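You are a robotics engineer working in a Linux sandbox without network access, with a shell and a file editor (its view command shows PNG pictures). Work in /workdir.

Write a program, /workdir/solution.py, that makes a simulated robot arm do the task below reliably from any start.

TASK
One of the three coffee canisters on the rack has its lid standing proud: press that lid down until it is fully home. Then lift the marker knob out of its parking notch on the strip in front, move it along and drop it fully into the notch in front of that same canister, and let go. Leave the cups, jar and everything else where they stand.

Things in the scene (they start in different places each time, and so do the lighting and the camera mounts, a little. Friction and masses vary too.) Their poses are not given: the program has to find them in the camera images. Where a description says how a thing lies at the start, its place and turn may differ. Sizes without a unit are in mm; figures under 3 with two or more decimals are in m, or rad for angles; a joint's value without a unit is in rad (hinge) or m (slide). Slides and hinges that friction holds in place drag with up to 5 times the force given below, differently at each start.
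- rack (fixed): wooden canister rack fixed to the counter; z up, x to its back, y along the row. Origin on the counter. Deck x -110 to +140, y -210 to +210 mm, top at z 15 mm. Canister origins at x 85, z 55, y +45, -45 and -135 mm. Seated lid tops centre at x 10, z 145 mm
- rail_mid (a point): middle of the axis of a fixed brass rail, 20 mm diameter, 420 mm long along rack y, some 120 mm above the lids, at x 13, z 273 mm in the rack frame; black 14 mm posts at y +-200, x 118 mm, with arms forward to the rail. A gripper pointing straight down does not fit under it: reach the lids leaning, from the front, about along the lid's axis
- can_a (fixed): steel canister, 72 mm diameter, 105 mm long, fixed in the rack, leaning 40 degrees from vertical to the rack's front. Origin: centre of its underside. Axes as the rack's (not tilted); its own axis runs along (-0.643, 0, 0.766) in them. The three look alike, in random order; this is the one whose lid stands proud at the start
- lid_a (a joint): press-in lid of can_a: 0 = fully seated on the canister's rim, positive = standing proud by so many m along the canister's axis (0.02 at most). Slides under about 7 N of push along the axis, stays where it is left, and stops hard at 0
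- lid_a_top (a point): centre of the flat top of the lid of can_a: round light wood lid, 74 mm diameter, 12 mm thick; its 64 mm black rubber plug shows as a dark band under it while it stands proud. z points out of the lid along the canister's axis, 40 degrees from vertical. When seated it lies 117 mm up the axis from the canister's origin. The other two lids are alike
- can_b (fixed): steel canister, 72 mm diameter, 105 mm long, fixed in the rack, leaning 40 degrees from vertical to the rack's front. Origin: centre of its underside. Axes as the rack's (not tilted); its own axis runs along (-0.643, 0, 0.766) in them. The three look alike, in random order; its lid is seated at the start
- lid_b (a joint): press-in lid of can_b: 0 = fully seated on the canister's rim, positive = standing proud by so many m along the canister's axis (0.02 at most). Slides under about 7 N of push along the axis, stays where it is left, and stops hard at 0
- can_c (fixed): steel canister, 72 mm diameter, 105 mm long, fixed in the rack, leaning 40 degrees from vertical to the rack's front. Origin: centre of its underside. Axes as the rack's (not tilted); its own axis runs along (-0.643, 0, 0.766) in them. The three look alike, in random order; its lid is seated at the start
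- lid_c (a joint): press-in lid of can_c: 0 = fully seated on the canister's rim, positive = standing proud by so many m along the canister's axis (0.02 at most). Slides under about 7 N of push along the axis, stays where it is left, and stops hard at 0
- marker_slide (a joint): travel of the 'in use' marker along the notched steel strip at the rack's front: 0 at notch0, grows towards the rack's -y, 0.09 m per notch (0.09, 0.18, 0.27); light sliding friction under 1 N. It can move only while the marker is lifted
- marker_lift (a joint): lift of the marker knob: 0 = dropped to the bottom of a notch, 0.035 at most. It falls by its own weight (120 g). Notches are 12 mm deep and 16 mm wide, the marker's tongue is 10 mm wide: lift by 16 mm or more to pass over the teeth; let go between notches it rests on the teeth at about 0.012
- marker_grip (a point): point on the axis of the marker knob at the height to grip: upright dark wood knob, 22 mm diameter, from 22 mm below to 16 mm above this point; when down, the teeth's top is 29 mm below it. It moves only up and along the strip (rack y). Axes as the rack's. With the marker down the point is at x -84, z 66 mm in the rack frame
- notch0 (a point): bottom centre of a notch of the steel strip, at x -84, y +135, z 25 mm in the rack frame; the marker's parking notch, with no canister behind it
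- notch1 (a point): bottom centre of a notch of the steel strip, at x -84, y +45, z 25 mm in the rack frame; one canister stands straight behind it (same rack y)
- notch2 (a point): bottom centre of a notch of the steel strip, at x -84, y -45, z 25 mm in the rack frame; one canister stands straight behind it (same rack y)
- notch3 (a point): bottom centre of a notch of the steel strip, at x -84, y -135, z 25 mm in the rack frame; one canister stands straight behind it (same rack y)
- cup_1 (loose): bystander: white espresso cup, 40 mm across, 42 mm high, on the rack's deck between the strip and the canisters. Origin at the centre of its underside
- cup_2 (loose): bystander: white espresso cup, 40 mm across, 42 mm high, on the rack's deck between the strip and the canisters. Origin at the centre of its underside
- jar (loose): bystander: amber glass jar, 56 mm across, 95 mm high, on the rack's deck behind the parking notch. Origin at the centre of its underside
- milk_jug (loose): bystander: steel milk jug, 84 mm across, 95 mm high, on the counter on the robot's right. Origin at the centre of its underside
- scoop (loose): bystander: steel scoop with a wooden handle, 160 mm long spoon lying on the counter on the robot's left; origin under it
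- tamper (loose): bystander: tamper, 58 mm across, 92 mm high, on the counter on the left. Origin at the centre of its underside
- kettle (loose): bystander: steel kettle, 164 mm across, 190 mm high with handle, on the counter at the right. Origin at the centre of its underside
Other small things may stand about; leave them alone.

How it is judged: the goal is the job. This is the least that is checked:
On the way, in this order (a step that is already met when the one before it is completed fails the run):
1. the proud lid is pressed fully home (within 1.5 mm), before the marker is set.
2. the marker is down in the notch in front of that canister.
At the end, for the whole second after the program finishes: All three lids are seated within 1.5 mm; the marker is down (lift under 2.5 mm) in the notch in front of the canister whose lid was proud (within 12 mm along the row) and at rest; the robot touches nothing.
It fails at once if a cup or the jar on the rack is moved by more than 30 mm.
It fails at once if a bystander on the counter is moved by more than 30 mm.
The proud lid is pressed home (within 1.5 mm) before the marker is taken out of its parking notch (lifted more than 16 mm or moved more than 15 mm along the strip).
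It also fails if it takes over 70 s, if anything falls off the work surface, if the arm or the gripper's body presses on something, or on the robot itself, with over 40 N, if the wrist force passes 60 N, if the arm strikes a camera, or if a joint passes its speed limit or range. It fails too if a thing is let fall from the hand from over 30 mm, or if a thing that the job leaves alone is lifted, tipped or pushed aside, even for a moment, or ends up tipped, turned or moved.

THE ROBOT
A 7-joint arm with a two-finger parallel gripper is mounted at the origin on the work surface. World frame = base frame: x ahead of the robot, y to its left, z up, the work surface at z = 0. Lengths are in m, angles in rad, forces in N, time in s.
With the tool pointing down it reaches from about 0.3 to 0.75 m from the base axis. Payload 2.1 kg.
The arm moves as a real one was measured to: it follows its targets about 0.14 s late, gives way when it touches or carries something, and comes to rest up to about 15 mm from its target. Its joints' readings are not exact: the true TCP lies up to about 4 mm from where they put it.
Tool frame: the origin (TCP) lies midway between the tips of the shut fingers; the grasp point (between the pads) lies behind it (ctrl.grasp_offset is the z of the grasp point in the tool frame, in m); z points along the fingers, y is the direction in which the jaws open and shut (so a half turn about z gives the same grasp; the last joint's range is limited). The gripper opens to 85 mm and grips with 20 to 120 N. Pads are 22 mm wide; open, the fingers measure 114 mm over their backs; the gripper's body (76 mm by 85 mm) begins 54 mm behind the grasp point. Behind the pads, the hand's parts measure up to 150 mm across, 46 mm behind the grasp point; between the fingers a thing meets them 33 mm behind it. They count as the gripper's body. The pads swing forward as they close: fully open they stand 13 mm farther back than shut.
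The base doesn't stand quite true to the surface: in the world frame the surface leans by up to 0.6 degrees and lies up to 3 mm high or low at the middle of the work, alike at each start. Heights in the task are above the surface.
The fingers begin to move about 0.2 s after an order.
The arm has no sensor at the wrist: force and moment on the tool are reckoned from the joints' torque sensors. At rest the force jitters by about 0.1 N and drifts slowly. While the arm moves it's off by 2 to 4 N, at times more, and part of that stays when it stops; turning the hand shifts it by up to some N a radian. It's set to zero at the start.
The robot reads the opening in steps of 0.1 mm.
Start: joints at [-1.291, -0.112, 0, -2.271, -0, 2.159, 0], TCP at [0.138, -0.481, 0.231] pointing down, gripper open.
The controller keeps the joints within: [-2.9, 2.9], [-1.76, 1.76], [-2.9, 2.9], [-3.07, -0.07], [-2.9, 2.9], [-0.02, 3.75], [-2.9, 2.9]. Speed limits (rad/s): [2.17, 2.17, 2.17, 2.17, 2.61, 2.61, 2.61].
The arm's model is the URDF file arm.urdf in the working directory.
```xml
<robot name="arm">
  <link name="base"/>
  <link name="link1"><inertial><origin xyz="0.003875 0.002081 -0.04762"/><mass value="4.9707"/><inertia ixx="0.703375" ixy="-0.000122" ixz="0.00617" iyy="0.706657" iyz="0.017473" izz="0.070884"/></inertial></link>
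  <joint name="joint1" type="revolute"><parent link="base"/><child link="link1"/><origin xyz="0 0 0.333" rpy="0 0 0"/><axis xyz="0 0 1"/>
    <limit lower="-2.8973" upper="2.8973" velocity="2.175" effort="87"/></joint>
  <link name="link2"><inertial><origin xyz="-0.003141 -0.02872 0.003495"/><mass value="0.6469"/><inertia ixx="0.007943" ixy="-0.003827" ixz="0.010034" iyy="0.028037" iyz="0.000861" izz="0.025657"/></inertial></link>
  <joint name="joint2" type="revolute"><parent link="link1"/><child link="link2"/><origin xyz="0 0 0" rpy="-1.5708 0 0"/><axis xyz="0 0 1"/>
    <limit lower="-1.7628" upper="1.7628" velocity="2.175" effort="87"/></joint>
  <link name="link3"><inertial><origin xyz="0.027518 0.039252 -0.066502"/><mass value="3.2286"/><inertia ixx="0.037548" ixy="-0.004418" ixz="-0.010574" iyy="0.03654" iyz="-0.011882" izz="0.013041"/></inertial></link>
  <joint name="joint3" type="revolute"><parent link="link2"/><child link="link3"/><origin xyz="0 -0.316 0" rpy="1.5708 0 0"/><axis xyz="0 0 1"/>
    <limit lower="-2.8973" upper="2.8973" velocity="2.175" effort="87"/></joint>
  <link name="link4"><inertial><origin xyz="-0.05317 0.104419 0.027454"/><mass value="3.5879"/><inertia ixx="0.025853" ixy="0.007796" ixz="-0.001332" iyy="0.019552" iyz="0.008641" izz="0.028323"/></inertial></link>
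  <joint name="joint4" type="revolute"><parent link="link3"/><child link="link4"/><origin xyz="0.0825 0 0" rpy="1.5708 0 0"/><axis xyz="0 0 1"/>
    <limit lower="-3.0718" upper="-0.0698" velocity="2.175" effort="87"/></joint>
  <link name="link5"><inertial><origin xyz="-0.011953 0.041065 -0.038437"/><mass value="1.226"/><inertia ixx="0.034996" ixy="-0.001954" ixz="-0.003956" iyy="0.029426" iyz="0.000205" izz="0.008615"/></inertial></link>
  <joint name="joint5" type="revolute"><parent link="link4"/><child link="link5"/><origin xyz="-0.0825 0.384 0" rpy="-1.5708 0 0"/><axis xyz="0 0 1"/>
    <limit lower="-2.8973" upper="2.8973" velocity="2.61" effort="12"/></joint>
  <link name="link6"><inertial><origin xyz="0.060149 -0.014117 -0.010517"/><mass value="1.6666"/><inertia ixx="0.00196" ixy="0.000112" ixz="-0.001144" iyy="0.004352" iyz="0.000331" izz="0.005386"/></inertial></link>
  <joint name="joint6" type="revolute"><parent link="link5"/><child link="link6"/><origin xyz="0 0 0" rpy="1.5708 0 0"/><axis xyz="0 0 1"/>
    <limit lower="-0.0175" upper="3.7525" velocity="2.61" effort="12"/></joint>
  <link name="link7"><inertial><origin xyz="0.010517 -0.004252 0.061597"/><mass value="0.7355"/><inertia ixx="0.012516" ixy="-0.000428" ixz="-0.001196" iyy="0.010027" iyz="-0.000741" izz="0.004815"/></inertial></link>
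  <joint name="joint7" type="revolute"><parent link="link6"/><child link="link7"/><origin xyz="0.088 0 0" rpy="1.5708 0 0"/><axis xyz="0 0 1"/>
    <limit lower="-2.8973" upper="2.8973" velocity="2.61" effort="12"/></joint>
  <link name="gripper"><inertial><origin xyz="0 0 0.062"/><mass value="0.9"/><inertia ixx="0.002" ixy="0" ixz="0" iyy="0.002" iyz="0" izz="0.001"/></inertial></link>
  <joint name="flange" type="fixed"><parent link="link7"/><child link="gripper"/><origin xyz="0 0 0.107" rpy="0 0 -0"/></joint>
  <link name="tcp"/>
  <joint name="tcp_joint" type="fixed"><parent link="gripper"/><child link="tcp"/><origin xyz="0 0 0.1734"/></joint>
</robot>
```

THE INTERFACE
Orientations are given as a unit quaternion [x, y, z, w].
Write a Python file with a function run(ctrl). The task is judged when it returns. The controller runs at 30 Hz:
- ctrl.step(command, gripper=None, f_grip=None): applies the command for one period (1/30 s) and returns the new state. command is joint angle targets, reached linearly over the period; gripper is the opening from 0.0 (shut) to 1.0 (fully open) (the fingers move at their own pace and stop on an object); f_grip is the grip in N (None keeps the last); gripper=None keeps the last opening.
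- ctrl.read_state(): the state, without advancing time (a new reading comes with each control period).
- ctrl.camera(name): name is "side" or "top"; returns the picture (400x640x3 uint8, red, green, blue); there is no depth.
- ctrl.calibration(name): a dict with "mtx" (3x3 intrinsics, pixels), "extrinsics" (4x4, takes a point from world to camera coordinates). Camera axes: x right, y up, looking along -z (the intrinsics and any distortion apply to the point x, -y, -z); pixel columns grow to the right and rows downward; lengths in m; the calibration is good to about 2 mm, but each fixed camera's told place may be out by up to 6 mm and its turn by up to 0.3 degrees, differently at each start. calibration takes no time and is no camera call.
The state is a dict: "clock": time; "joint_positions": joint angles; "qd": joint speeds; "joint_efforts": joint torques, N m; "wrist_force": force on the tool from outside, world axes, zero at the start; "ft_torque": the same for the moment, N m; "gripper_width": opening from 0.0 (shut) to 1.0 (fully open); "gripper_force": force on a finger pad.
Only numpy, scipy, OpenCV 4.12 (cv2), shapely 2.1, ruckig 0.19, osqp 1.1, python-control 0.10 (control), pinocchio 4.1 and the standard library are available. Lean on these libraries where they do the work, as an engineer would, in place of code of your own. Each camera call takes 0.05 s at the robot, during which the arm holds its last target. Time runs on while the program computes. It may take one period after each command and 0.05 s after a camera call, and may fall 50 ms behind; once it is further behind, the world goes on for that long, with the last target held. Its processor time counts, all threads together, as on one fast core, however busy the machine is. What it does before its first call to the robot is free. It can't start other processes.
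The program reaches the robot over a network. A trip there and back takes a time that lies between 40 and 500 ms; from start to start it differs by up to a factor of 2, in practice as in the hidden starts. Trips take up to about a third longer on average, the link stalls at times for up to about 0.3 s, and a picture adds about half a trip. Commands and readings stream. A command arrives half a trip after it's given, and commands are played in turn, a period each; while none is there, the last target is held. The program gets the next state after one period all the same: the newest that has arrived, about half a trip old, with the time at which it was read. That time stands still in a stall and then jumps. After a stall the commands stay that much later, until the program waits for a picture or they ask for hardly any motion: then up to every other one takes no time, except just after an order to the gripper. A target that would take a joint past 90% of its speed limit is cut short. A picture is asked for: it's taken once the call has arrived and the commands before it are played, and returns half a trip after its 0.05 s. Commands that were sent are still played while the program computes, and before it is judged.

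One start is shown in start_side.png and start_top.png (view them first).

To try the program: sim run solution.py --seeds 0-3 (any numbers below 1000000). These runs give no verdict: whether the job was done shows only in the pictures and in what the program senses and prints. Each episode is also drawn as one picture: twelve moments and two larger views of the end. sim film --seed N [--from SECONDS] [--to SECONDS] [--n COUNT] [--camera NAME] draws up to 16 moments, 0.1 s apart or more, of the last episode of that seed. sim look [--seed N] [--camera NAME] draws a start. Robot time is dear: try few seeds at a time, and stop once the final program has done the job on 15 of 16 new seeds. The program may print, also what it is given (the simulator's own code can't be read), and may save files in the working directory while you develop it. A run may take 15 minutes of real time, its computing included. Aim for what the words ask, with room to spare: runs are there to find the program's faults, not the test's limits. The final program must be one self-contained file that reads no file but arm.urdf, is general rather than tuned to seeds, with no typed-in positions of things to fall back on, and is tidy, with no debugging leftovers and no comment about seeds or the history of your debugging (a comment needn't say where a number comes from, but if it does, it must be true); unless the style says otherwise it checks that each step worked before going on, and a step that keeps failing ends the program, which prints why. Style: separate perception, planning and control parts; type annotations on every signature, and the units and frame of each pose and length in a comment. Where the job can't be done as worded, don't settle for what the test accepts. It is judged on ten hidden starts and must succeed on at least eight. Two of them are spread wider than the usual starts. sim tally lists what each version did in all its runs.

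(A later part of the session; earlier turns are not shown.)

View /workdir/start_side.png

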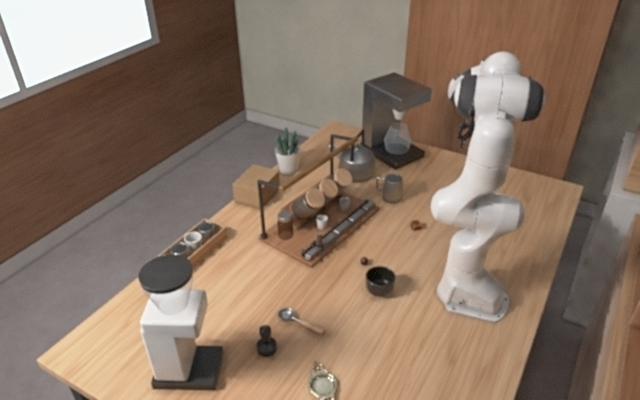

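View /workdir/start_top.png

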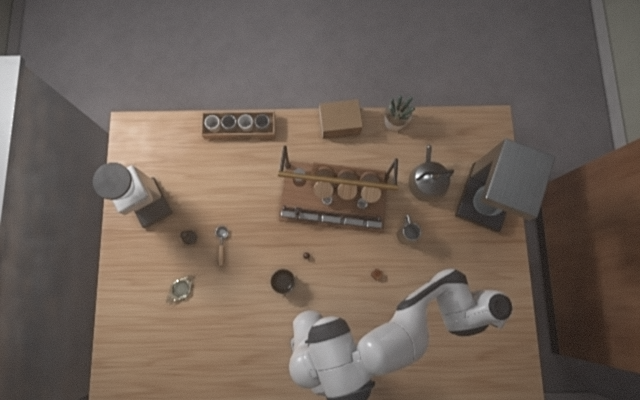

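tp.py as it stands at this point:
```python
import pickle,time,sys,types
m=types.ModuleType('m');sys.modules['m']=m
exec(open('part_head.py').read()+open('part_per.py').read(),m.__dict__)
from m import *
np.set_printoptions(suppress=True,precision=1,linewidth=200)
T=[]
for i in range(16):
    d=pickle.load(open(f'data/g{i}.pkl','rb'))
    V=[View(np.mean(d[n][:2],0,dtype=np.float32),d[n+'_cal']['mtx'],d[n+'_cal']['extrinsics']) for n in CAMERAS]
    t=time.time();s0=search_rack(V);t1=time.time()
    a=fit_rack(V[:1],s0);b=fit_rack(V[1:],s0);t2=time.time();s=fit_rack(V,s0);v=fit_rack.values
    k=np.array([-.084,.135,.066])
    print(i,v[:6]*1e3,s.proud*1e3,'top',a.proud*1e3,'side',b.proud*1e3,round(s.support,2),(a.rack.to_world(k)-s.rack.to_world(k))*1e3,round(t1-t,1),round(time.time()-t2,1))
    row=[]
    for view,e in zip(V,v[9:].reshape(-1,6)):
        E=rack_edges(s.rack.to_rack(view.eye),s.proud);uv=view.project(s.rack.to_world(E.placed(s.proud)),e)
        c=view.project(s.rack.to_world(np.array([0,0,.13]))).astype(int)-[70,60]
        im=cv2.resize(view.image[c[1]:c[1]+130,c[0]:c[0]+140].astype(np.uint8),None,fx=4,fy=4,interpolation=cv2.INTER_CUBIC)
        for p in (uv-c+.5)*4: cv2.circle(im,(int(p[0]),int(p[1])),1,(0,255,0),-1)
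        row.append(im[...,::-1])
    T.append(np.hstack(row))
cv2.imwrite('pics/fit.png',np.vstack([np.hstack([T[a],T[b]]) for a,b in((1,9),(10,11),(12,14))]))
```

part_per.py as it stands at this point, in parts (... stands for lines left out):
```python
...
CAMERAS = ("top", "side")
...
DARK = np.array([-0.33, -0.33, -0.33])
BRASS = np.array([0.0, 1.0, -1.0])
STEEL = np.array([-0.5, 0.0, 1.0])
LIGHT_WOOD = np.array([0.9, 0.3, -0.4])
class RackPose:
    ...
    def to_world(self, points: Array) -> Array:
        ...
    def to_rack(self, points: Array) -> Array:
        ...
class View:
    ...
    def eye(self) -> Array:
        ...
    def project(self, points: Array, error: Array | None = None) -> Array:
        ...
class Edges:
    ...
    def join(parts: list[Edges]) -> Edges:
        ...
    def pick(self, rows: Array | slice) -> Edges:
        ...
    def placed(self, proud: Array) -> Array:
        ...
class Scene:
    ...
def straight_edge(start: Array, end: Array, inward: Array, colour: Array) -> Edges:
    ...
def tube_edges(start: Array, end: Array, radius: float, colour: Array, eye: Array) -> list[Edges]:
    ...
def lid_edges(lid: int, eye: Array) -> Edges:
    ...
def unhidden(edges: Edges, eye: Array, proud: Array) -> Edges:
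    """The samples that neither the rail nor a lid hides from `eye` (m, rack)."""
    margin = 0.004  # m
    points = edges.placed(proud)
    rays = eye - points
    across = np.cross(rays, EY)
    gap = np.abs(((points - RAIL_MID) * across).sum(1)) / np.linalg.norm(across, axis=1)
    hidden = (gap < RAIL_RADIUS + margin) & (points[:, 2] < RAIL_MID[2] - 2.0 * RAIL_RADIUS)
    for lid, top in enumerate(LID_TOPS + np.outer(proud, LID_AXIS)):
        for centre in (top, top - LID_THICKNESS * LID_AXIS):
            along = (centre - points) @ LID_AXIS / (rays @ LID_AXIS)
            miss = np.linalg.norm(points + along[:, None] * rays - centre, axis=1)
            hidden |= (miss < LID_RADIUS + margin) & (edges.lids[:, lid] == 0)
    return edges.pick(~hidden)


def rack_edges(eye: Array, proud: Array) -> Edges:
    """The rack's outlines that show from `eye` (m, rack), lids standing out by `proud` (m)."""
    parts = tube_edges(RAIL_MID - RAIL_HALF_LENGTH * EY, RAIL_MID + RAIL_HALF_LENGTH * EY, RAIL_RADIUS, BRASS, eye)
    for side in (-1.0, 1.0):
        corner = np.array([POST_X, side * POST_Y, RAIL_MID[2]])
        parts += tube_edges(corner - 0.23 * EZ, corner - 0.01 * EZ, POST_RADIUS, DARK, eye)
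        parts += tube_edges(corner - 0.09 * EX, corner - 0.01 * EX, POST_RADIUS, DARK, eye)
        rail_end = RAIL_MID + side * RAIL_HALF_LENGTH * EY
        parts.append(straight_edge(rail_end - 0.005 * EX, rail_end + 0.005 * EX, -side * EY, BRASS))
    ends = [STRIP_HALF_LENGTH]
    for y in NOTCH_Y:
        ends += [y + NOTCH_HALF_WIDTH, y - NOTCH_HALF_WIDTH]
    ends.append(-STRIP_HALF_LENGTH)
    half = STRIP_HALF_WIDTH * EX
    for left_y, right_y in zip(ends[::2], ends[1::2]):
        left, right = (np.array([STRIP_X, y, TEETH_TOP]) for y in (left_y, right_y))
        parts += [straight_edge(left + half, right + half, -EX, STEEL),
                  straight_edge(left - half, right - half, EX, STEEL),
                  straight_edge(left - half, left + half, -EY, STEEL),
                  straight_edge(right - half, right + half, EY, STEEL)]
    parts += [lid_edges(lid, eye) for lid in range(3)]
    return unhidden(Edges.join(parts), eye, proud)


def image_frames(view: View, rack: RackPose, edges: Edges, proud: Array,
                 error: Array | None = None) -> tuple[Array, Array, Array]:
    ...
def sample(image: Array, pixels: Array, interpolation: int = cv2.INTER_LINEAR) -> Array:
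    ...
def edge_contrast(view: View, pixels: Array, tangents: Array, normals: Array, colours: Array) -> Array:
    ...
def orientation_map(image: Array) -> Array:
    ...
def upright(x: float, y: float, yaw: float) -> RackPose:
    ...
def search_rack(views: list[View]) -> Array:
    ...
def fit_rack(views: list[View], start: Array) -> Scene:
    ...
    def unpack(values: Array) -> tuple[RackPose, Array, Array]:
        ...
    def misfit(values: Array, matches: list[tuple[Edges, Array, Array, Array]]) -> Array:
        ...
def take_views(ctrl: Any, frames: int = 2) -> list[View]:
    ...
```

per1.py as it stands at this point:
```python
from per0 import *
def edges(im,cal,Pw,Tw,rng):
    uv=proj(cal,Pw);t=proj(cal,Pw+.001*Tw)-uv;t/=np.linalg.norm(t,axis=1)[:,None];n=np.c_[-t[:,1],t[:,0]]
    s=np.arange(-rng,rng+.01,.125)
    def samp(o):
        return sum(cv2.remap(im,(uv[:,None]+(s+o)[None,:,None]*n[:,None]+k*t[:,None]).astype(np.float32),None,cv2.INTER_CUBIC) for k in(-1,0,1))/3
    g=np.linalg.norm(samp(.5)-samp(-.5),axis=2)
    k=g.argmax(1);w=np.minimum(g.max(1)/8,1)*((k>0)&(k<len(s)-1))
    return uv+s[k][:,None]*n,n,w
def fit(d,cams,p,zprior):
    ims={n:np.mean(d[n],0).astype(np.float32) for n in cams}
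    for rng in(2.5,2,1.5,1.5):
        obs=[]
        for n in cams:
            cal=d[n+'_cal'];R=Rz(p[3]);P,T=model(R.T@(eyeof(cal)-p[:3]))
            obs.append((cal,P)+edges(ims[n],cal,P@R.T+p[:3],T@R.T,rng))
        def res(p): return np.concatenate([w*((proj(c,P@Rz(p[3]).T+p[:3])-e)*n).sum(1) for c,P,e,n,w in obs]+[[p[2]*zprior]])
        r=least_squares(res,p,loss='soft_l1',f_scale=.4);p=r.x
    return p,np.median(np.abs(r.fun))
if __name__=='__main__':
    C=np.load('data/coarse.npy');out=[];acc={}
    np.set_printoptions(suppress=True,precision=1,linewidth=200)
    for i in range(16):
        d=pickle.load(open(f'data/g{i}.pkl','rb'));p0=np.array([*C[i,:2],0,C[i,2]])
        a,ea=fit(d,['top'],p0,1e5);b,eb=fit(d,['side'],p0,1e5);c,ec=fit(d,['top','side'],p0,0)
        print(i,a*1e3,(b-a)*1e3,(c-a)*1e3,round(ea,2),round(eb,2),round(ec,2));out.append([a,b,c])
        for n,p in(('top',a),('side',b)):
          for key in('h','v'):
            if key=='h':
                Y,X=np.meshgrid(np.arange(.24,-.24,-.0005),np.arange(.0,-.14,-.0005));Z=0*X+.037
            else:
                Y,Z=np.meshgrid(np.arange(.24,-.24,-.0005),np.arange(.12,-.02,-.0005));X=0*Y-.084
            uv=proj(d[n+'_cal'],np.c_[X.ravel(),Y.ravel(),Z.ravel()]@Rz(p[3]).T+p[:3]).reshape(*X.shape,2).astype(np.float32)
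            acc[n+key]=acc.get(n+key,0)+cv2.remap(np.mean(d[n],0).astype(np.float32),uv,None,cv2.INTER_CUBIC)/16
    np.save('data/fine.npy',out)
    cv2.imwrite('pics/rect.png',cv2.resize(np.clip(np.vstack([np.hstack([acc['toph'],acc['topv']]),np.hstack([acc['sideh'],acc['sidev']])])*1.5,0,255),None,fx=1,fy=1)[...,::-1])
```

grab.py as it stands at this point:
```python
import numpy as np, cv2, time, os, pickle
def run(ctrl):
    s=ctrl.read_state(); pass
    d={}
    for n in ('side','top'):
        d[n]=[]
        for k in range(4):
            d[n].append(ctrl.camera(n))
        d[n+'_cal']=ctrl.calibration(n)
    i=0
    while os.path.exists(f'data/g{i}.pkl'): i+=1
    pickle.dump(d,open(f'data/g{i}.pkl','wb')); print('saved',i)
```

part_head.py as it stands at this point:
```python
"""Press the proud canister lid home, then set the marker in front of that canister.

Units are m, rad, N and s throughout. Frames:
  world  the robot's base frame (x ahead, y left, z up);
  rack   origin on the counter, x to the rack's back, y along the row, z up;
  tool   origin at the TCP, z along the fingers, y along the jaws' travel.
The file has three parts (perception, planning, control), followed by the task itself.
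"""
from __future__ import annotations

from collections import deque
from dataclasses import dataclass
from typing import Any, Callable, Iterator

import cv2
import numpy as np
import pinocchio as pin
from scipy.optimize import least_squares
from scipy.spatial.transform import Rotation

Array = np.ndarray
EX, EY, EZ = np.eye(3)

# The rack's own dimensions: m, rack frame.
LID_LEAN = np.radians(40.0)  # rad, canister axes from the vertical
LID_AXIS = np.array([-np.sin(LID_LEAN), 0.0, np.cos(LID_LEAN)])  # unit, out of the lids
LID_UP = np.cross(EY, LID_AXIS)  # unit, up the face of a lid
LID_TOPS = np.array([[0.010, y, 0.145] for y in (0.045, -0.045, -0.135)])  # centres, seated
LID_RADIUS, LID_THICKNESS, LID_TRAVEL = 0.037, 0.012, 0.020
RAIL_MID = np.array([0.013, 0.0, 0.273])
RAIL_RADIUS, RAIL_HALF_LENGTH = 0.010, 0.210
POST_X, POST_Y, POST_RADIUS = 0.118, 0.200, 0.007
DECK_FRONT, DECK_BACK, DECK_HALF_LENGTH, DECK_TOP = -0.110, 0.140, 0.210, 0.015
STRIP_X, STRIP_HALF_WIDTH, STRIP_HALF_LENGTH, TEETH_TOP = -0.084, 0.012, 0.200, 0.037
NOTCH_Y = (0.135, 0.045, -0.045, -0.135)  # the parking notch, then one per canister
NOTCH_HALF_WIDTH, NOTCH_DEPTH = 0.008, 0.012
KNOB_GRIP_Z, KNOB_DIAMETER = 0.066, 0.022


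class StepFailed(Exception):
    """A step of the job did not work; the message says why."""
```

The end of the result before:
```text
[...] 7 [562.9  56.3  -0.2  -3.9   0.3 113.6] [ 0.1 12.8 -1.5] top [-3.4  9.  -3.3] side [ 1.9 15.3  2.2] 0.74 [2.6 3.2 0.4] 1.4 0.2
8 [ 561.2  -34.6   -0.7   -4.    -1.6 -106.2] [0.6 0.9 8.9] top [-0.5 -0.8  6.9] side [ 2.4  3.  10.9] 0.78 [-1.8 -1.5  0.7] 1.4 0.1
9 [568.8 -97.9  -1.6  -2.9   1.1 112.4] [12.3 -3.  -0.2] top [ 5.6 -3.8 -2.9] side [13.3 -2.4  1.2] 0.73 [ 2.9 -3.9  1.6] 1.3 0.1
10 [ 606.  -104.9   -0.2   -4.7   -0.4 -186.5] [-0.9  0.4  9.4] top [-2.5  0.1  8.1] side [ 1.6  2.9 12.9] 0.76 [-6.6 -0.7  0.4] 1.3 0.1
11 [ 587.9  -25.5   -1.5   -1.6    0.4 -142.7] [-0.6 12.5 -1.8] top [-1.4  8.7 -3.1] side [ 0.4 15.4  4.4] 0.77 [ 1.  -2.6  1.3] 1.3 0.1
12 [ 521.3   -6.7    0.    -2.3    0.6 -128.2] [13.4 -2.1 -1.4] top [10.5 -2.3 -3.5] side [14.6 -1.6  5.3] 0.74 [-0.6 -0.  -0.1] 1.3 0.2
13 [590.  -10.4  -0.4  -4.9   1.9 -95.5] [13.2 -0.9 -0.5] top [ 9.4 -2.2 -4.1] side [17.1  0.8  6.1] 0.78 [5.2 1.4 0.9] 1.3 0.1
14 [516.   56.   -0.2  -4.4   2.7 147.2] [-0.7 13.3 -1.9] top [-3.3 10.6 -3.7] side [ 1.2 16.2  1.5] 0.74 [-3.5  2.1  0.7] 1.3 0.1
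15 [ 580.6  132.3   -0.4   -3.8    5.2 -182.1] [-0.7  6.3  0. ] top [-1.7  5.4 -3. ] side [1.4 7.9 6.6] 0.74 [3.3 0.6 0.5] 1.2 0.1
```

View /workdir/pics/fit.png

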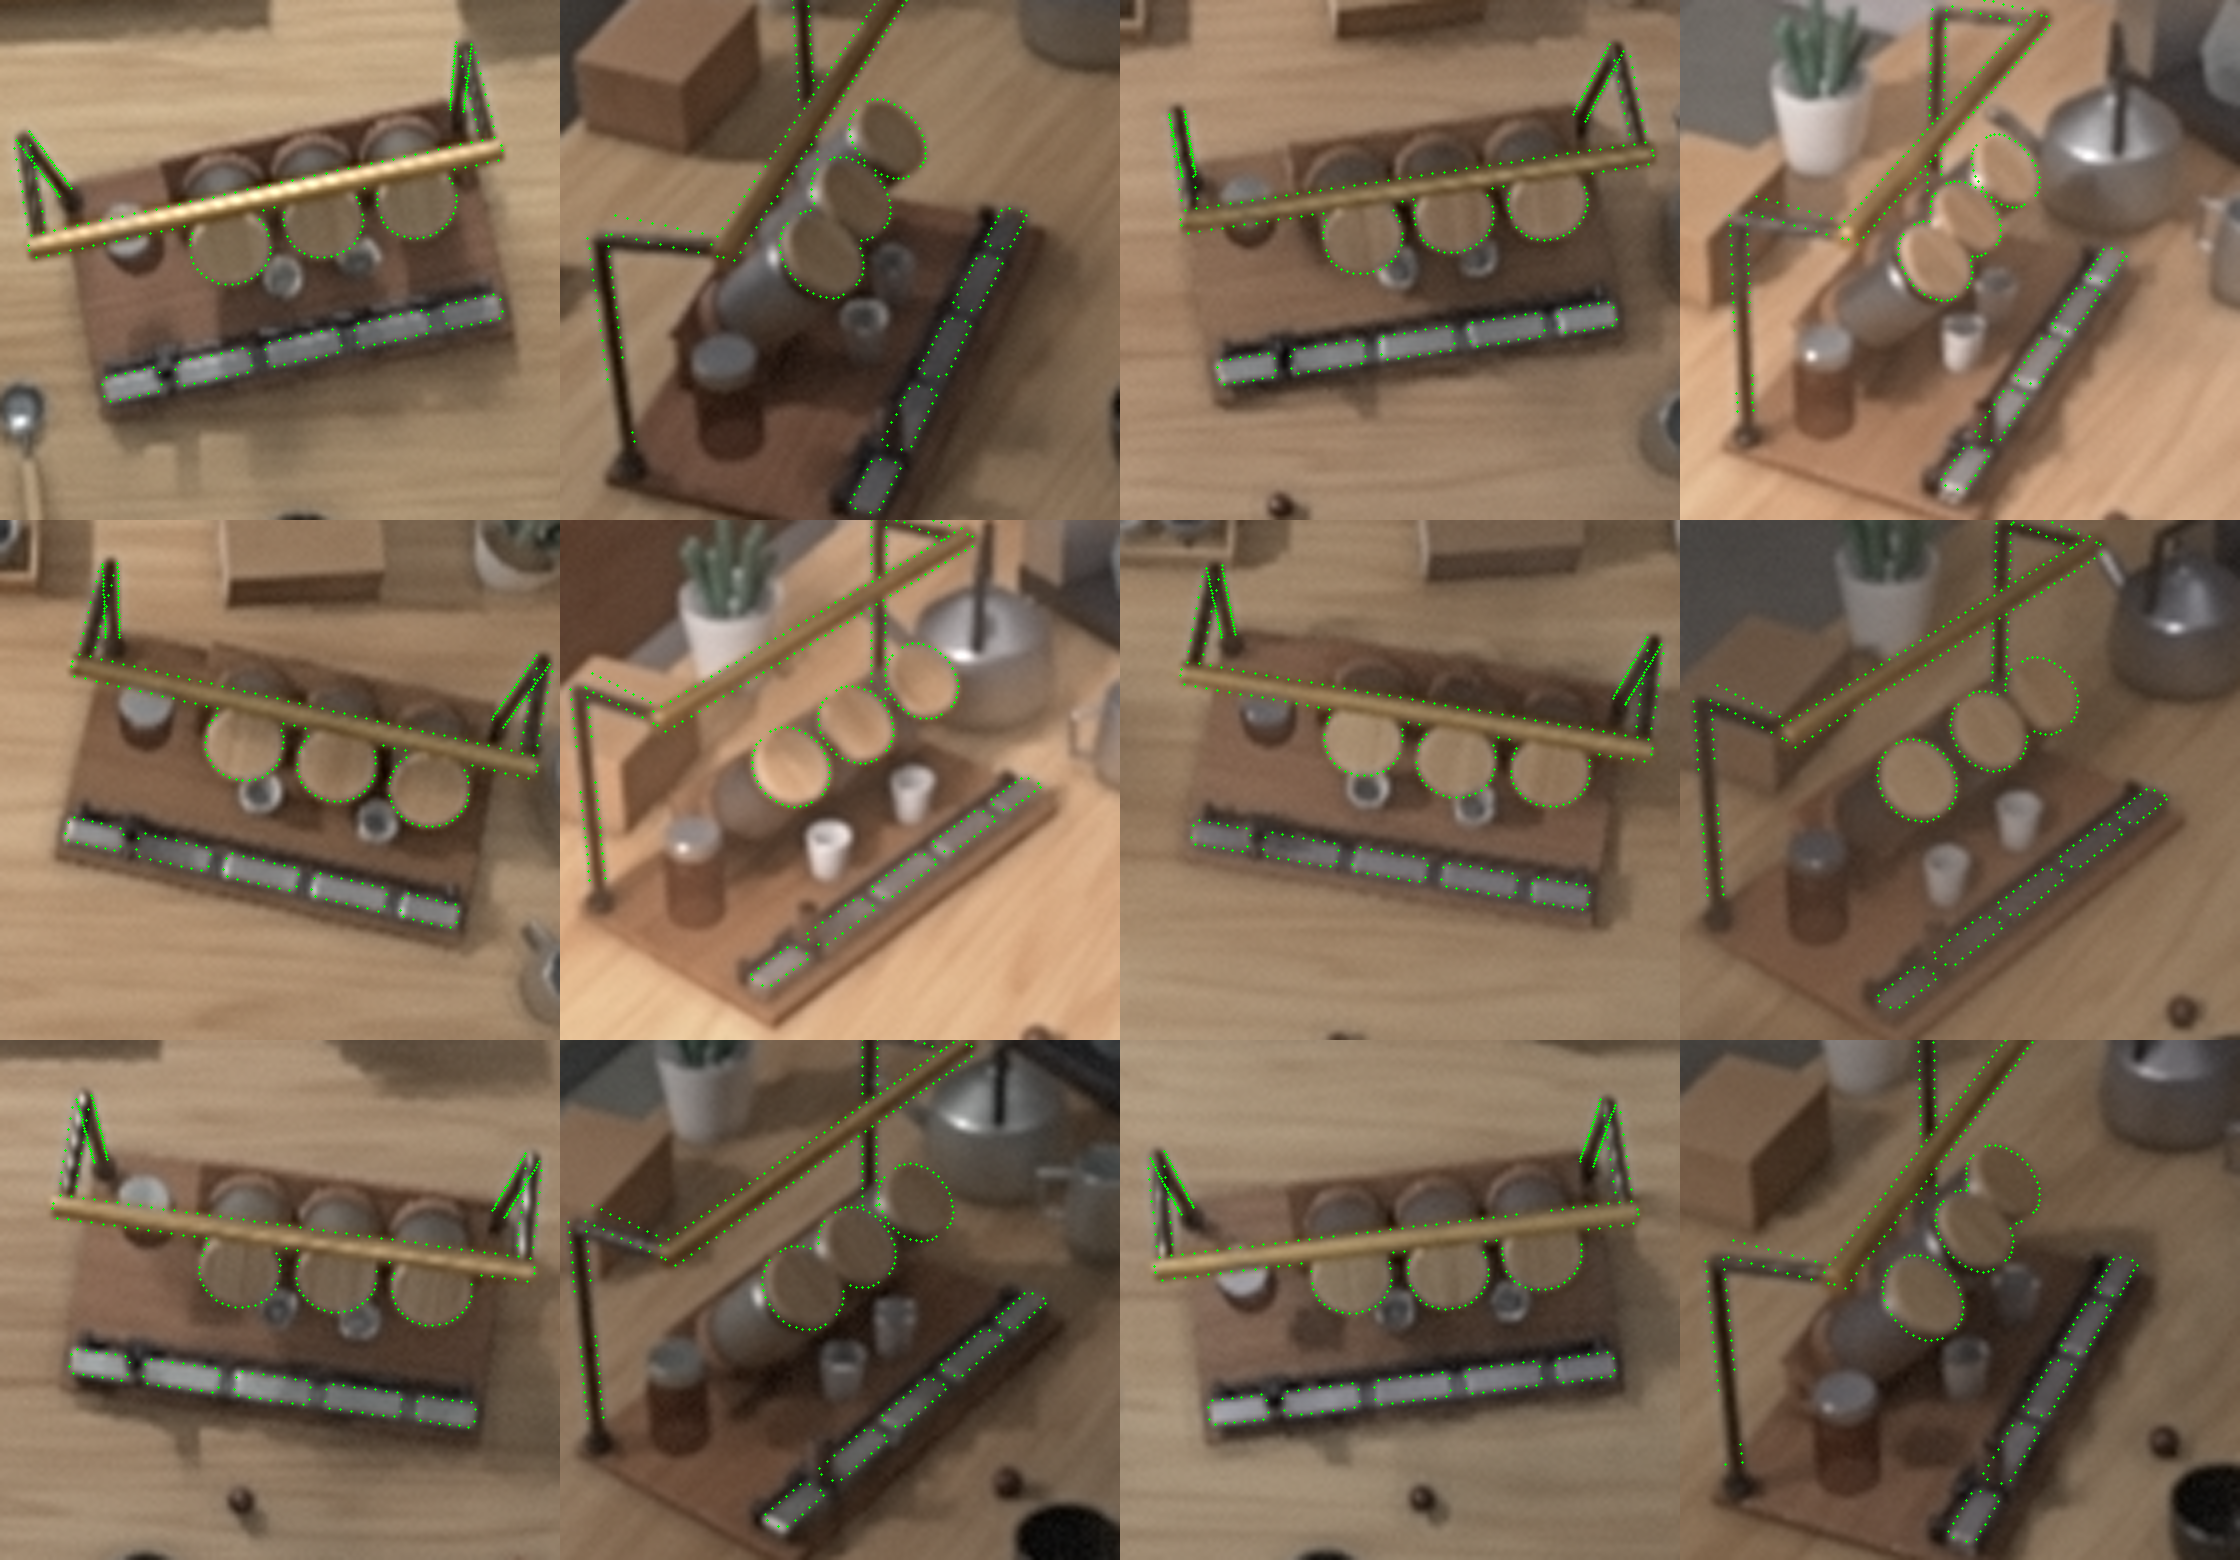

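```bash
cd /workdir; python3 - <<'E'
s=open('part_per.py').read()
old=s[s.index("    across = np.cross(rays, EY)"):s.index("    for lid, top in enumerate(LID_TOPS + np.outer")]
new='''    flat = rays * (1.0, 0.0, 1.0)
    along = ((RAIL_MID - points) * flat).sum(1) / (flat * flat).sum(1)
    miss = points + along[:, None] * rays - RAIL_MID
    hidden = ((np.hypot(miss[:, 0], miss[:, 2]) < RAIL_RADIUS + margin)
              & (np.abs(miss[:, 1]) < RAIL_HALF_LENGTH + margin) & (points[:, 2] < RAIL_MID[2] - 2.0 * RAIL_RADIUS))
'''
open('part_per.py','w').write(s.replace(old,new))
E
cat > tr.py <<'E'
import pickle,time,sys,types
m=types.ModuleType('m');sys.modules['m']=m
exec(open('part_head.py').read()+open('part_per.py').read(),m.__dict__)
from m import *
C=np.load('data/coarse.npy');acc={}
for i in range(16):
    d=pickle.load(open(f'data/g{i}.pkl','rb'))
    V=[View(np.mean(d[n],0,dtype=np.float32),d[n+'_cal']['mtx'],d[n+'_cal']['extrinsics']) for n in CAMERAS]
    s=fit_rack(V,C[i]);v=fit_rack.values
    for n,view,e in zip(CAMERAS,V,v[9:].reshape(-1,6)):
        for key in('L','R','K'):
            a,b=np.meshgrid(np.arange(.16,-.14,-.0005),np.arange(.32,-.02,-.0005))
            P=np.stack([a,0*a+{'L':.2,'R':-.2,'K':.135}[key],b],-1)
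            if n=='top': P=np.stack([a,b-.15+{'L':.15,'R':-.15,'K':.15}[key],0*a+{'L':.273,'R':.273,'K':.08}[key]],-1)
            acc[n+key]=acc.get(n+key,0)+sample(view.image,view.project(s.rack.to_world(P),e),cv2.INTER_CUBIC)/16
for k,im in acc.items():
    im*=1.4
    for x in(.118,.013,-.084): im[::4,int((.16-x)/.0005)]=(0,255,0)
    for z in ((.273,.066,.082,.037) if k[0]=='s' else ({'topL':.2,'topR':.1,'topK':.135}[k],)): im[int((.32-z)/.0005),::4]=(0,255,0)
cv2.imwrite('pics/rect.png',np.clip(np.vstack([np.hstack([acc[n+k] for k in 'LRK']) for n in CAMERAS]),0,255).astype(np.uint8)[...,::-1])
E
python3 tr.py
cat > ik.py <<'E'
import pinocchio as pin,numpy as np
from scipy.spatial.transform import Rotation as Ro
M=pin.buildModelFromUrdf('arm.urdf');D=M.createData();F=M.getFrameId('tcp')
def ik(p,R):
    q0=np.array([0,-.1,0,-2.4,0,2.6,0]);q=q0.copy()
    for _ in range(200):
        pin.framesForwardKinematics(M,D,q);T=D.oMf[F];e=np.r_[p-T.translation,pin.log3(R@T.rotation.T)]
        J=pin.computeFrameJacobian(M,D,q,F,pin.LOCAL_WORLD_ALIGNED);Ji=np.linalg.pinv(J)
        q=q+.3*(Ji@e+(np.eye(7)-Ji@J)@((q0-q)*[0,0,1,0,.3,0,0]))
    return q
np.set_printoptions(precision=2,suppress=True)
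for x,y,yaw in((.48,0,0),(.48,.18,-.3),(.48,-.18,.3),(.64,-.18,-.3),(.64,.18,.3)):
  Rr=Ro.from_rotvec([0,0,yaw]).as_matrix()
  for nm,pt,t in(('lid',[.01,-.135,.145],40),('pre',[-.05,.045,.22],40),('knob',[-.084,.135,.05],15),('k3',[-.084,-.135,.05],15),('k1',[-.084,.045,.05],15)):
    R=Rr@Ro.from_rotvec([0,-np.radians(t),0]).as_matrix()@np.diag([1,-1,-1])
    print(x,y,yaw,nm,ik(Rr@pt+[x,y,0],R))
pin.framesForwardKinematics(M,D,np.array([-1.291, -0.112, 0, -2.271, -0, 2.159, 0]));print(D.oMf[F])
E
python3 ik.py
```

View /workdir/pics/rect.png

```text
0.48 0 0 lid [ 1.15 -0.4  -1.43 -2.85  0.42  3.49 -0.85]
0.48 0 0 pre [-0.04 -0.6   0.16 -3.1  -0.15  3.2   0.27]
0.48 0 0 knob [ 0.23  0.01 -0.01 -2.82 -0.77  3.06  0.98]
0.48 0 0 k3 [-0.23  0.01  0.01 -2.82  0.77  3.06 -0.98]
0.48 0 0 k1 [-0.05 -0.03  0.05 -2.91 -0.54  3.15  0.54]
0.48 0.18 -0.3 lid [-0.94 -0.53  1.18 -3.   -0.39  3.4   1.04]
0.48 0.18 -0.3 pre [ 0.58 -0.25  0.08 -2.6  -1.05  2.52  1.8 ]
0.48 0.18 -0.3 knob [ 0.78  0.3  -0.09 -2.33 -0.49  2.73  1.44]
0.48 0.18 -0.3 k3 [ 0.01 -0.1   0.09 -2.93 -0.94  3.03  1.31]
0.48 0.18 -0.3 k1 [ 0.61  0.15 -0.06 -2.57 -0.65  2.83  1.46]
0.48 -0.18 0.3 lid [-0.72  0.2   0.07 -2.26  1.2   2.56 -1.96]
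0.48 -0.18 0.3 pre [-0.29 -0.5  -0.19 -2.85  1.    2.69 -1.62]
0.48 -0.18 0.3 knob [-0.01 -0.1  -0.09 -2.93  0.94  3.03 -1.31]
0.48 -0.18 0.3 k3 [-0.78  0.3   0.09 -2.33  0.49  2.73 -1.44]
0.48 -0.18 0.3 k1 [-0.36  0.01  0.01 -2.77  0.81  2.92 -1.44]
0.64 -0.18 -0.3 lid [-0.98  0.39  0.42 -2.29 -0.34  3.32  0.01]
0.64 -0.18 -0.3 pre [-0.3   0.02 -0.02 -2.43 -0.99  3.16  0.97]
0.64 -0.18 -0.3 knob [ 0.02  0.37 -0.06 -2.28 -0.18  2.89  0.44]
0.64 -0.18 -0.3 k3 [-0.56  0.35  0.06 -2.31  0.15  2.91 -0.35]
0.64 -0.18 -0.3 k1 [-0.16  0.33 -0.03 -2.34 -0.09  2.94  0.19]
0.64 0.18 0.3 lid [-0.54  0.43  0.55 -2.26 -0.29  3.29 -0.11]
0.64 0.18 0.3 pre [ 0.25  0.01 -0.02 -2.48 -0.74  3.21  0.68]
0.64 0.18 0.3 knob [ 0.56  0.35 -0.06 -2.31 -0.15  2.91  0.35]
0.64 0.18 0.3 k3 [-0.02  0.37  0.06 -2.28  0.18  2.89 -0.44]
0.64 0.18 0.3 k1 [ 0.36  0.33 -0.02 -2.36 -0.04  2.94  0.09]
  R =
    0.276161    -0.961111  7.01648e-06
   -0.961111    -0.276161  2.01608e-06
-1.93179e-14 -7.30038e-06           -1
  p =  0.138058 -0.480464  0.231407
```

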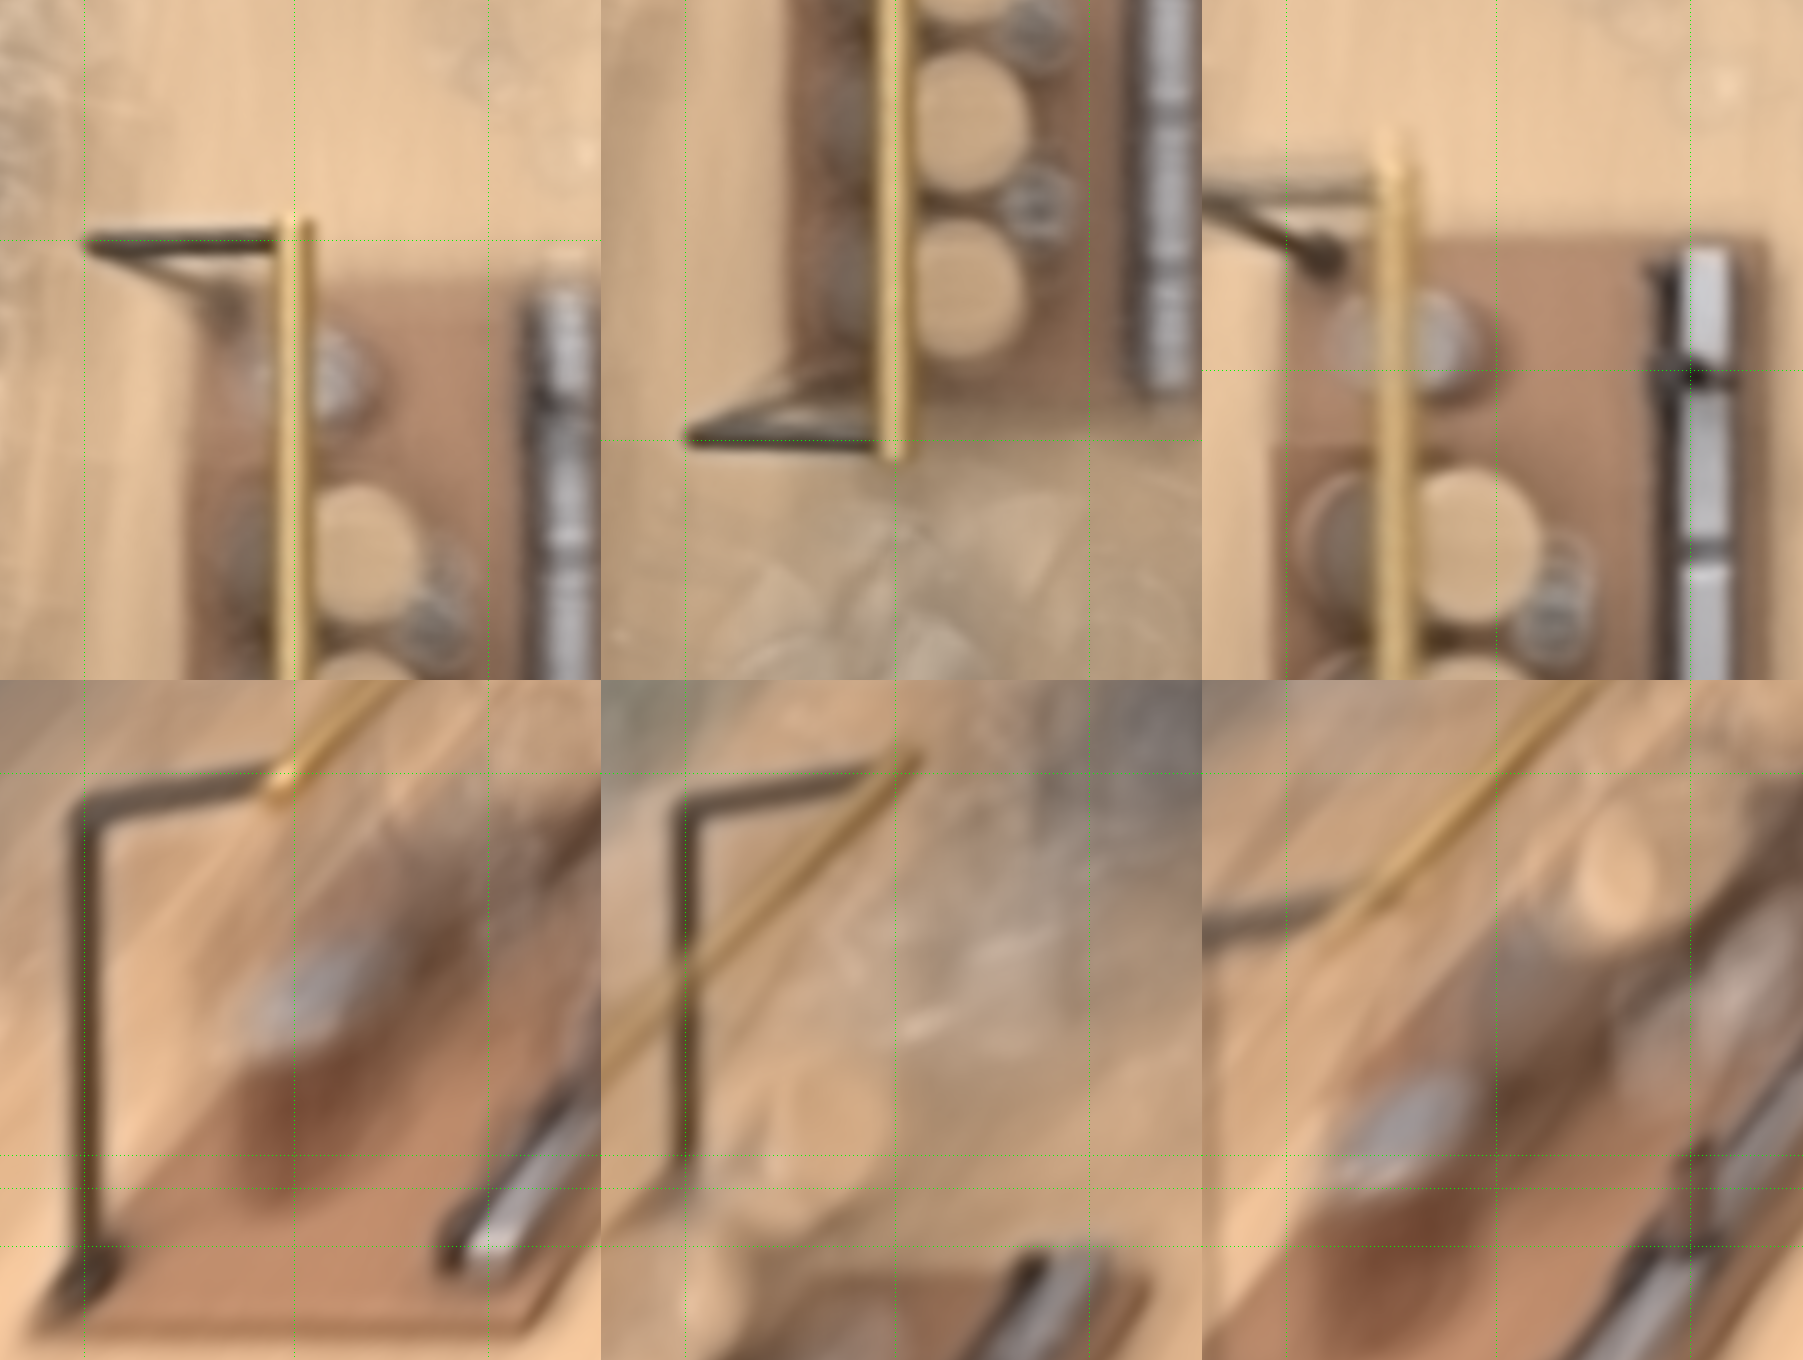

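```bash
cd /workdir; python3 - <<'E'
s=open('part_per.py').read()
s=s.replace('''        corner = np.array([POST_X, side * POST_Y, RAIL_MID[2]])
        parts += tube_edges(corner - 0.23 * EZ, corner - 0.01 * EZ, POST_RADIUS, DARK, eye)
        parts += tube_edges(corner - 0.09 * EX, corner - 0.01 * EX, POST_RADIUS, DARK, eye)
''','''        corner = np.array([POST_X, side * POST_Y, POST_TOP])
        arm = RAIL_MID + side * POST_Y * EY - corner
        parts += tube_edges(corner - 0.21 * EZ, corner - 0.01 * EZ, POST_RADIUS, DARK, eye)
        parts += tube_edges(corner + 0.1 * arm, corner + 0.85 * arm, POST_RADIUS, DARK, eye)
''')
open('part_per.py','w').write(s)
s=open('part_head.py').read()
s=s.replace("POST_X, POST_Y, POST_RADIUS = 0.118, 0.200, 0.007","POST_X, POST_Y, POST_TOP, POST_RADIUS = 0.118, 0.200, 0.253, 0.007")
s=s.replace("DECK_FRONT, DECK_BACK, DECK_HALF_LENGTH, DECK_TOP = -0.110, 0.140, 0.210, 0.015\n","")
open('part_head.py','w').write(s)
E
OMP_NUM_THREADS=1 python3 tp.py
cat > part_kin.py <<'E'
# ----------------------------------------------------------------------------- planning

PERIOD = 1.0 / 30.0  # s
JOINT_LOW = np.array([-2.9, -1.76, -2.9, -3.07, -2.9, -0.02, -2.9])  # rad
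JOINT_HIGH = np.array([2.9, 1.76, 2.9, -0.07, 2.9, 3.75, 2.9])  # rad
LIMIT_MARGIN = 0.08  # rad


class Kinematics:
    """The arm's forward and inverse kinematics, for the TCP in the world frame."""

    def __init__(self) -> None:
        self.model = pin.buildModelFromUrdf("arm.urdf")
        self.data = self.model.createData()
        self.tcp = self.model.getFrameId("tcp")

    def forward(self, joints: Array) -> tuple[Array, Array]:
        """The TCP's position (m, world) and rotation (tool to world) at `joints` (rad)."""
        pin.framesForwardKinematics(self.model, self.data, joints)
        frame = self.data.oMf[self.tcp]
        return frame.translation.copy(), frame.rotation.copy()

    def jacobian(self, joints: Array) -> Array:
        """The TCP's shift (m) and turn (rad), world axes, per rad of each joint."""
        return pin.computeFrameJacobian(self.model, self.data, joints, self.tcp, pin.LOCAL_WORLD_ALIGNED)

    def inverse(self, position: Array, rotation: Array, seed: Array, rounds: int = 4) -> Array:
        """Joints (rad) near `seed` for a TCP position (m, world) and rotation (tool to world).

        The position comes first; the rotation gives a little to keep the elbow up, the wrist
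        untwisted and the joints off their limits, which also makes the answer unique.
        """
        task = np.array([1.0, 1.0, 1.0, 0.1, 0.1, 0.1])
        posture = np.array([0.0, 0.0, 0.008, 0.0, 0.008, 0.0, 0.0])
        joints = seed.copy()
        for _ in range(rounds):
            here, turned = self.forward(joints)
            error = np.concatenate([position - here, pin.log3(rotation @ turned.T)])
            excess = joints - np.clip(joints, JOINT_LOW + LIMIT_MARGIN, JOINT_HIGH - LIMIT_MARGIN)
            rows = np.vstack([task[:, None] * self.jacobian(joints), np.diag(posture), np.diag(0.3 * (excess != 0.0)), 0.003 * np.eye(7)])
            wanted = np.concatenate([task * error, -posture * joints, -0.3 * excess, np.zeros(7)])
            step = np.linalg.lstsq(rows, wanted, rcond=None)[0]
            joints += step / max(1.0, np.abs(step).max() / 0.2)
        return joints


def leaning(rack: RackPose, lean: float) -> Array:
    """Tool rotation (tool to world): jaws along the row, hand leaning `lean` (rad) to the rack's front."""
    return rack.rotation @ Rotation.from_rotvec(-lean * EY).as_matrix() @ np.diag([1.0, -1.0, -1.0])


E
cat > exp1.py <<'E'
import pickle
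def run(ctrl):
    K=Kinematics();V=take_views(ctrl);sc=fit_rack(V,search_rack(V));rack=sc.rack;k=sc.proud.argmax();print(sc)
    log=[];q=ctrl.read_state()['joint_positions'].copy()
    def st(qq,tag,g=None):
        nonlocal q;q=qq;s=ctrl.step(qq,gripper=g);log.append((tag,qq.copy(),s));return s
    def mj(n): t=np.arange(1,n+1)/n;return t**3*(10-15*t+6*t*t)
    R=leaning(rack,np.radians(35));p=rack.to_world(LID_TOPS[k]+.06*LID_AXIS-.005*LID_UP)
    q1=K.inverse(rack.to_world(np.array([-.13,LID_TOPS[k][1],.22])),leaning(rack,.3),q,60);q0=q
    for s in mj(90): st(q0+s*(q1-q0),'swing',0.)
    q2=K.inverse(p,R,q1,60)
    for s in mj(45): st(q1+s*(q2-q1),'in')
    for _ in range(40): st(q,'hold')
    for dv in(EY,-EY,-EY,EY,-EZ,EZ):
        for i in range(30): p=p+rack.rotation@dv*.0005; st(K.inverse(p,R,q),'jog')
        for _ in range(15): st(q,'hold')
    a=-rack.rotation@LID_AXIS;f0=log[-1][2]['wrist_force'];n=0
    while n<330:
        p=p+a*.0005;s=st(K.inverse(p,R,q),'push');n+=1
        if -(s['wrist_force']-f0)@a>42:break
    for _ in range(30): st(q,'hold')
    for i in range(60): p=p-a*.0005*n/60; st(K.inverse(p,R,q),'back')
    for _ in range(30): st(q,'hold')
    pickle.dump((log,rack.origin,rack.rotation,sc.proud),open(f'data/e1_{int(rack.origin[0]*1e3)}.pkl','wb'))
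E
cat part_head.py part_per.py part_kin.py exp1.py > e1.py; sim run e1.py --seeds 0-0; ls data pics
```

```text
0 [ 516.8  -36.3   -0.9   -3.6   -0.2 -193.7] [-1.5 12.4 -0.9] top [-2.1 11.6 -0.5] side [-1.4 12.4 -1.3] 0.81 [ 5.4 -0.4  1.3] 1.2 0.1
1 [513.  134.4  -0.1  -1.4   6.2 180.4] [12.9 -1.5  1.5] top [12.   0.7  0.3] side [12.5 -2.4  4.4] 0.73 [1.1 5.6 0.5] 1.2 0.1
2 [ 570.4   76.9   -0.1   -3.4   -4.8 -162. ] [-0.9  9.9  2.2] top [-0.5  9.9  0.1] side [-1.1  9.1  7.5] 0.78 [ 0.3 -2.9  0.5] 1.3 0.1
3 [ 592.   -32.6   -1.3   -4.3   -0.4 -170.4] [ 7.5 -1.9 -1.3] top [ 4.1 -2.2 -3. ] side [ 8.4 -1.2  0.4] 0.8 [-0.6 -2.   1.2] 1.2 0.1
4 [ 552.6 -119.9    1.4   -4.7   -0.1   34.4] [-2.3 -0.4 12.8] top [-4.7 -1.7 11. ] side [-1.1  0.7 14. ] 0.79 [-0.2 -0.2  0.1] 1.2 0.1
5 [589.6 144.1  -0.2  -4.9   0.7 -90.4] [-1.3 10.2 -1.1] top [-2.4 10.2 -1.4] side [-1.3  9.4  6.7] 0.76 [ 0.9 -1.3  0.4] 1.2 0.1
6 [509.6 -78.4   0.7  -5.9  -1.4 -47.2] [-1.1 13.7 -1.7] top [-3.  10.7 -3.3] side [ 1.1 15.7 -0.2] 0.8 [-1.5 -1.9 -0.4] 1.2 0.1
7 [561.9  56.8   0.4  -4.   -0.3 113.8] [-1.7 11.2 -2.6] top [-3.5  8.8 -3.4] side [-1.  12.6 -0.6] 0.78 [3.4 2.6 0.1] 1.3 0.1
8 [ 559.9  -33.7   -0.    -3.9   -1.9 -105.8] [-0.8 -0.4  7.7] top [-0.8 -0.9  6.9] side [-1.  -0.3  8. ] 0.81 [-0.8 -2.2  0.3] 1.2 0.1
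9 [569.  -98.5  -1.5  -2.2   0.9 113.2] [11.8 -3.  -0.2] top [ 5.9 -3.8 -2.7] side [13.1 -2.5  2.1] 0.75 [ 2.8 -3.1  1.4] 1.2 0.1
10 [ 605.  -104.1    0.3   -3.1   -1.  -185.5] [-1.9 -0.1  8.8] top [-2.3  0.7  8.3] side [-1.3 -0.3  9.6] 0.78 [-5.9 -1.4 -0. ] 1.3 0.1
11 [ 586.8  -24.7   -0.9   -2.     0.4 -142.3] [-1.5 11.1 -0.8] top [-1.6  8.9 -2.8] side [-1.7 12.9  1.5] 0.8 [ 1.9 -3.1  0.9] 1.2 0.1
12 [ 520.5   -6.     0.4   -5.7    0.1 -129.2] [13.  -2.6 -1.7] top [10.  -2.5 -3.3] side [14.1 -2.5  3.1] 0.76 [-0.1 -0.7  0.1] 1.2 0.1
13 [589.   -9.8   0.1  -4.4   1.2 -95.4] [11.9 -2.2 -1.1] top [ 9.6 -1.9 -3.5] side [14.2 -2.   2.8] 0.81 [6.2 1.  0.4] 1.3 0.1
14 [515.2  56.5   0.5  -3.7   1.8 147.6] [-2.  12.2 -2.5] top [-3.1 10.7 -3.7] side [-1.7 13.2  0. ] 0.79 [-2.6  2.  -0. ] 1.2 0.1
15 [ 580.   132.4    0.    -4.9    4.5 -182.4] [-1.1  6.  -0.2] top [-1.7  5.4 -3. ] side [-0.5  6.2  4.6] 0.77 [3.1 0.5 0.6] 1.2 0.1
seed 0: ran (29.32 s, 1.69 s of it while the program computed)
  peaks (forces smoothed over 0.04 s; joint_speed as a share of its limit): {'wrist_N': 45.82, 'joint_speed': 0.34}
  printed:
    Scene(rack=RackPose(origin=array([ 0.51676074, -0.03622747, -0.00085276]), rotation=array([[ 9.81245645e-01,  1.92761268e-01,  2.78858138e-04],
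           [-1.92761158e-01,  9.81240436e-01,  3.21589143e-03],
           [ 3.46272429e-04, -3.20933248e-03,  9.99994790e-01]])), proud=array([-0.00154519,  0.01257078, -0.00087319]), support=0.7968526466380543)
seed 0 drawn, picture: /workdir/pics/film_17_0.png
1 run
data:
coarse.npy
e1_516.pkl
fine.npy
g0.pkl
g1.pkl
g10.pkl
g11.pkl
g12.pkl
g13.pkl
g14.pkl
g15.pkl
g2.pkl
g3.pkl
g4.pkl
g5.pkl
g6.pkl
g7.pkl
g8.pkl
g9.pkl

pics:
all_side.png
all_top.png
film_17_0.png
fit.png
look_1.png
rect.png
z0.png
```

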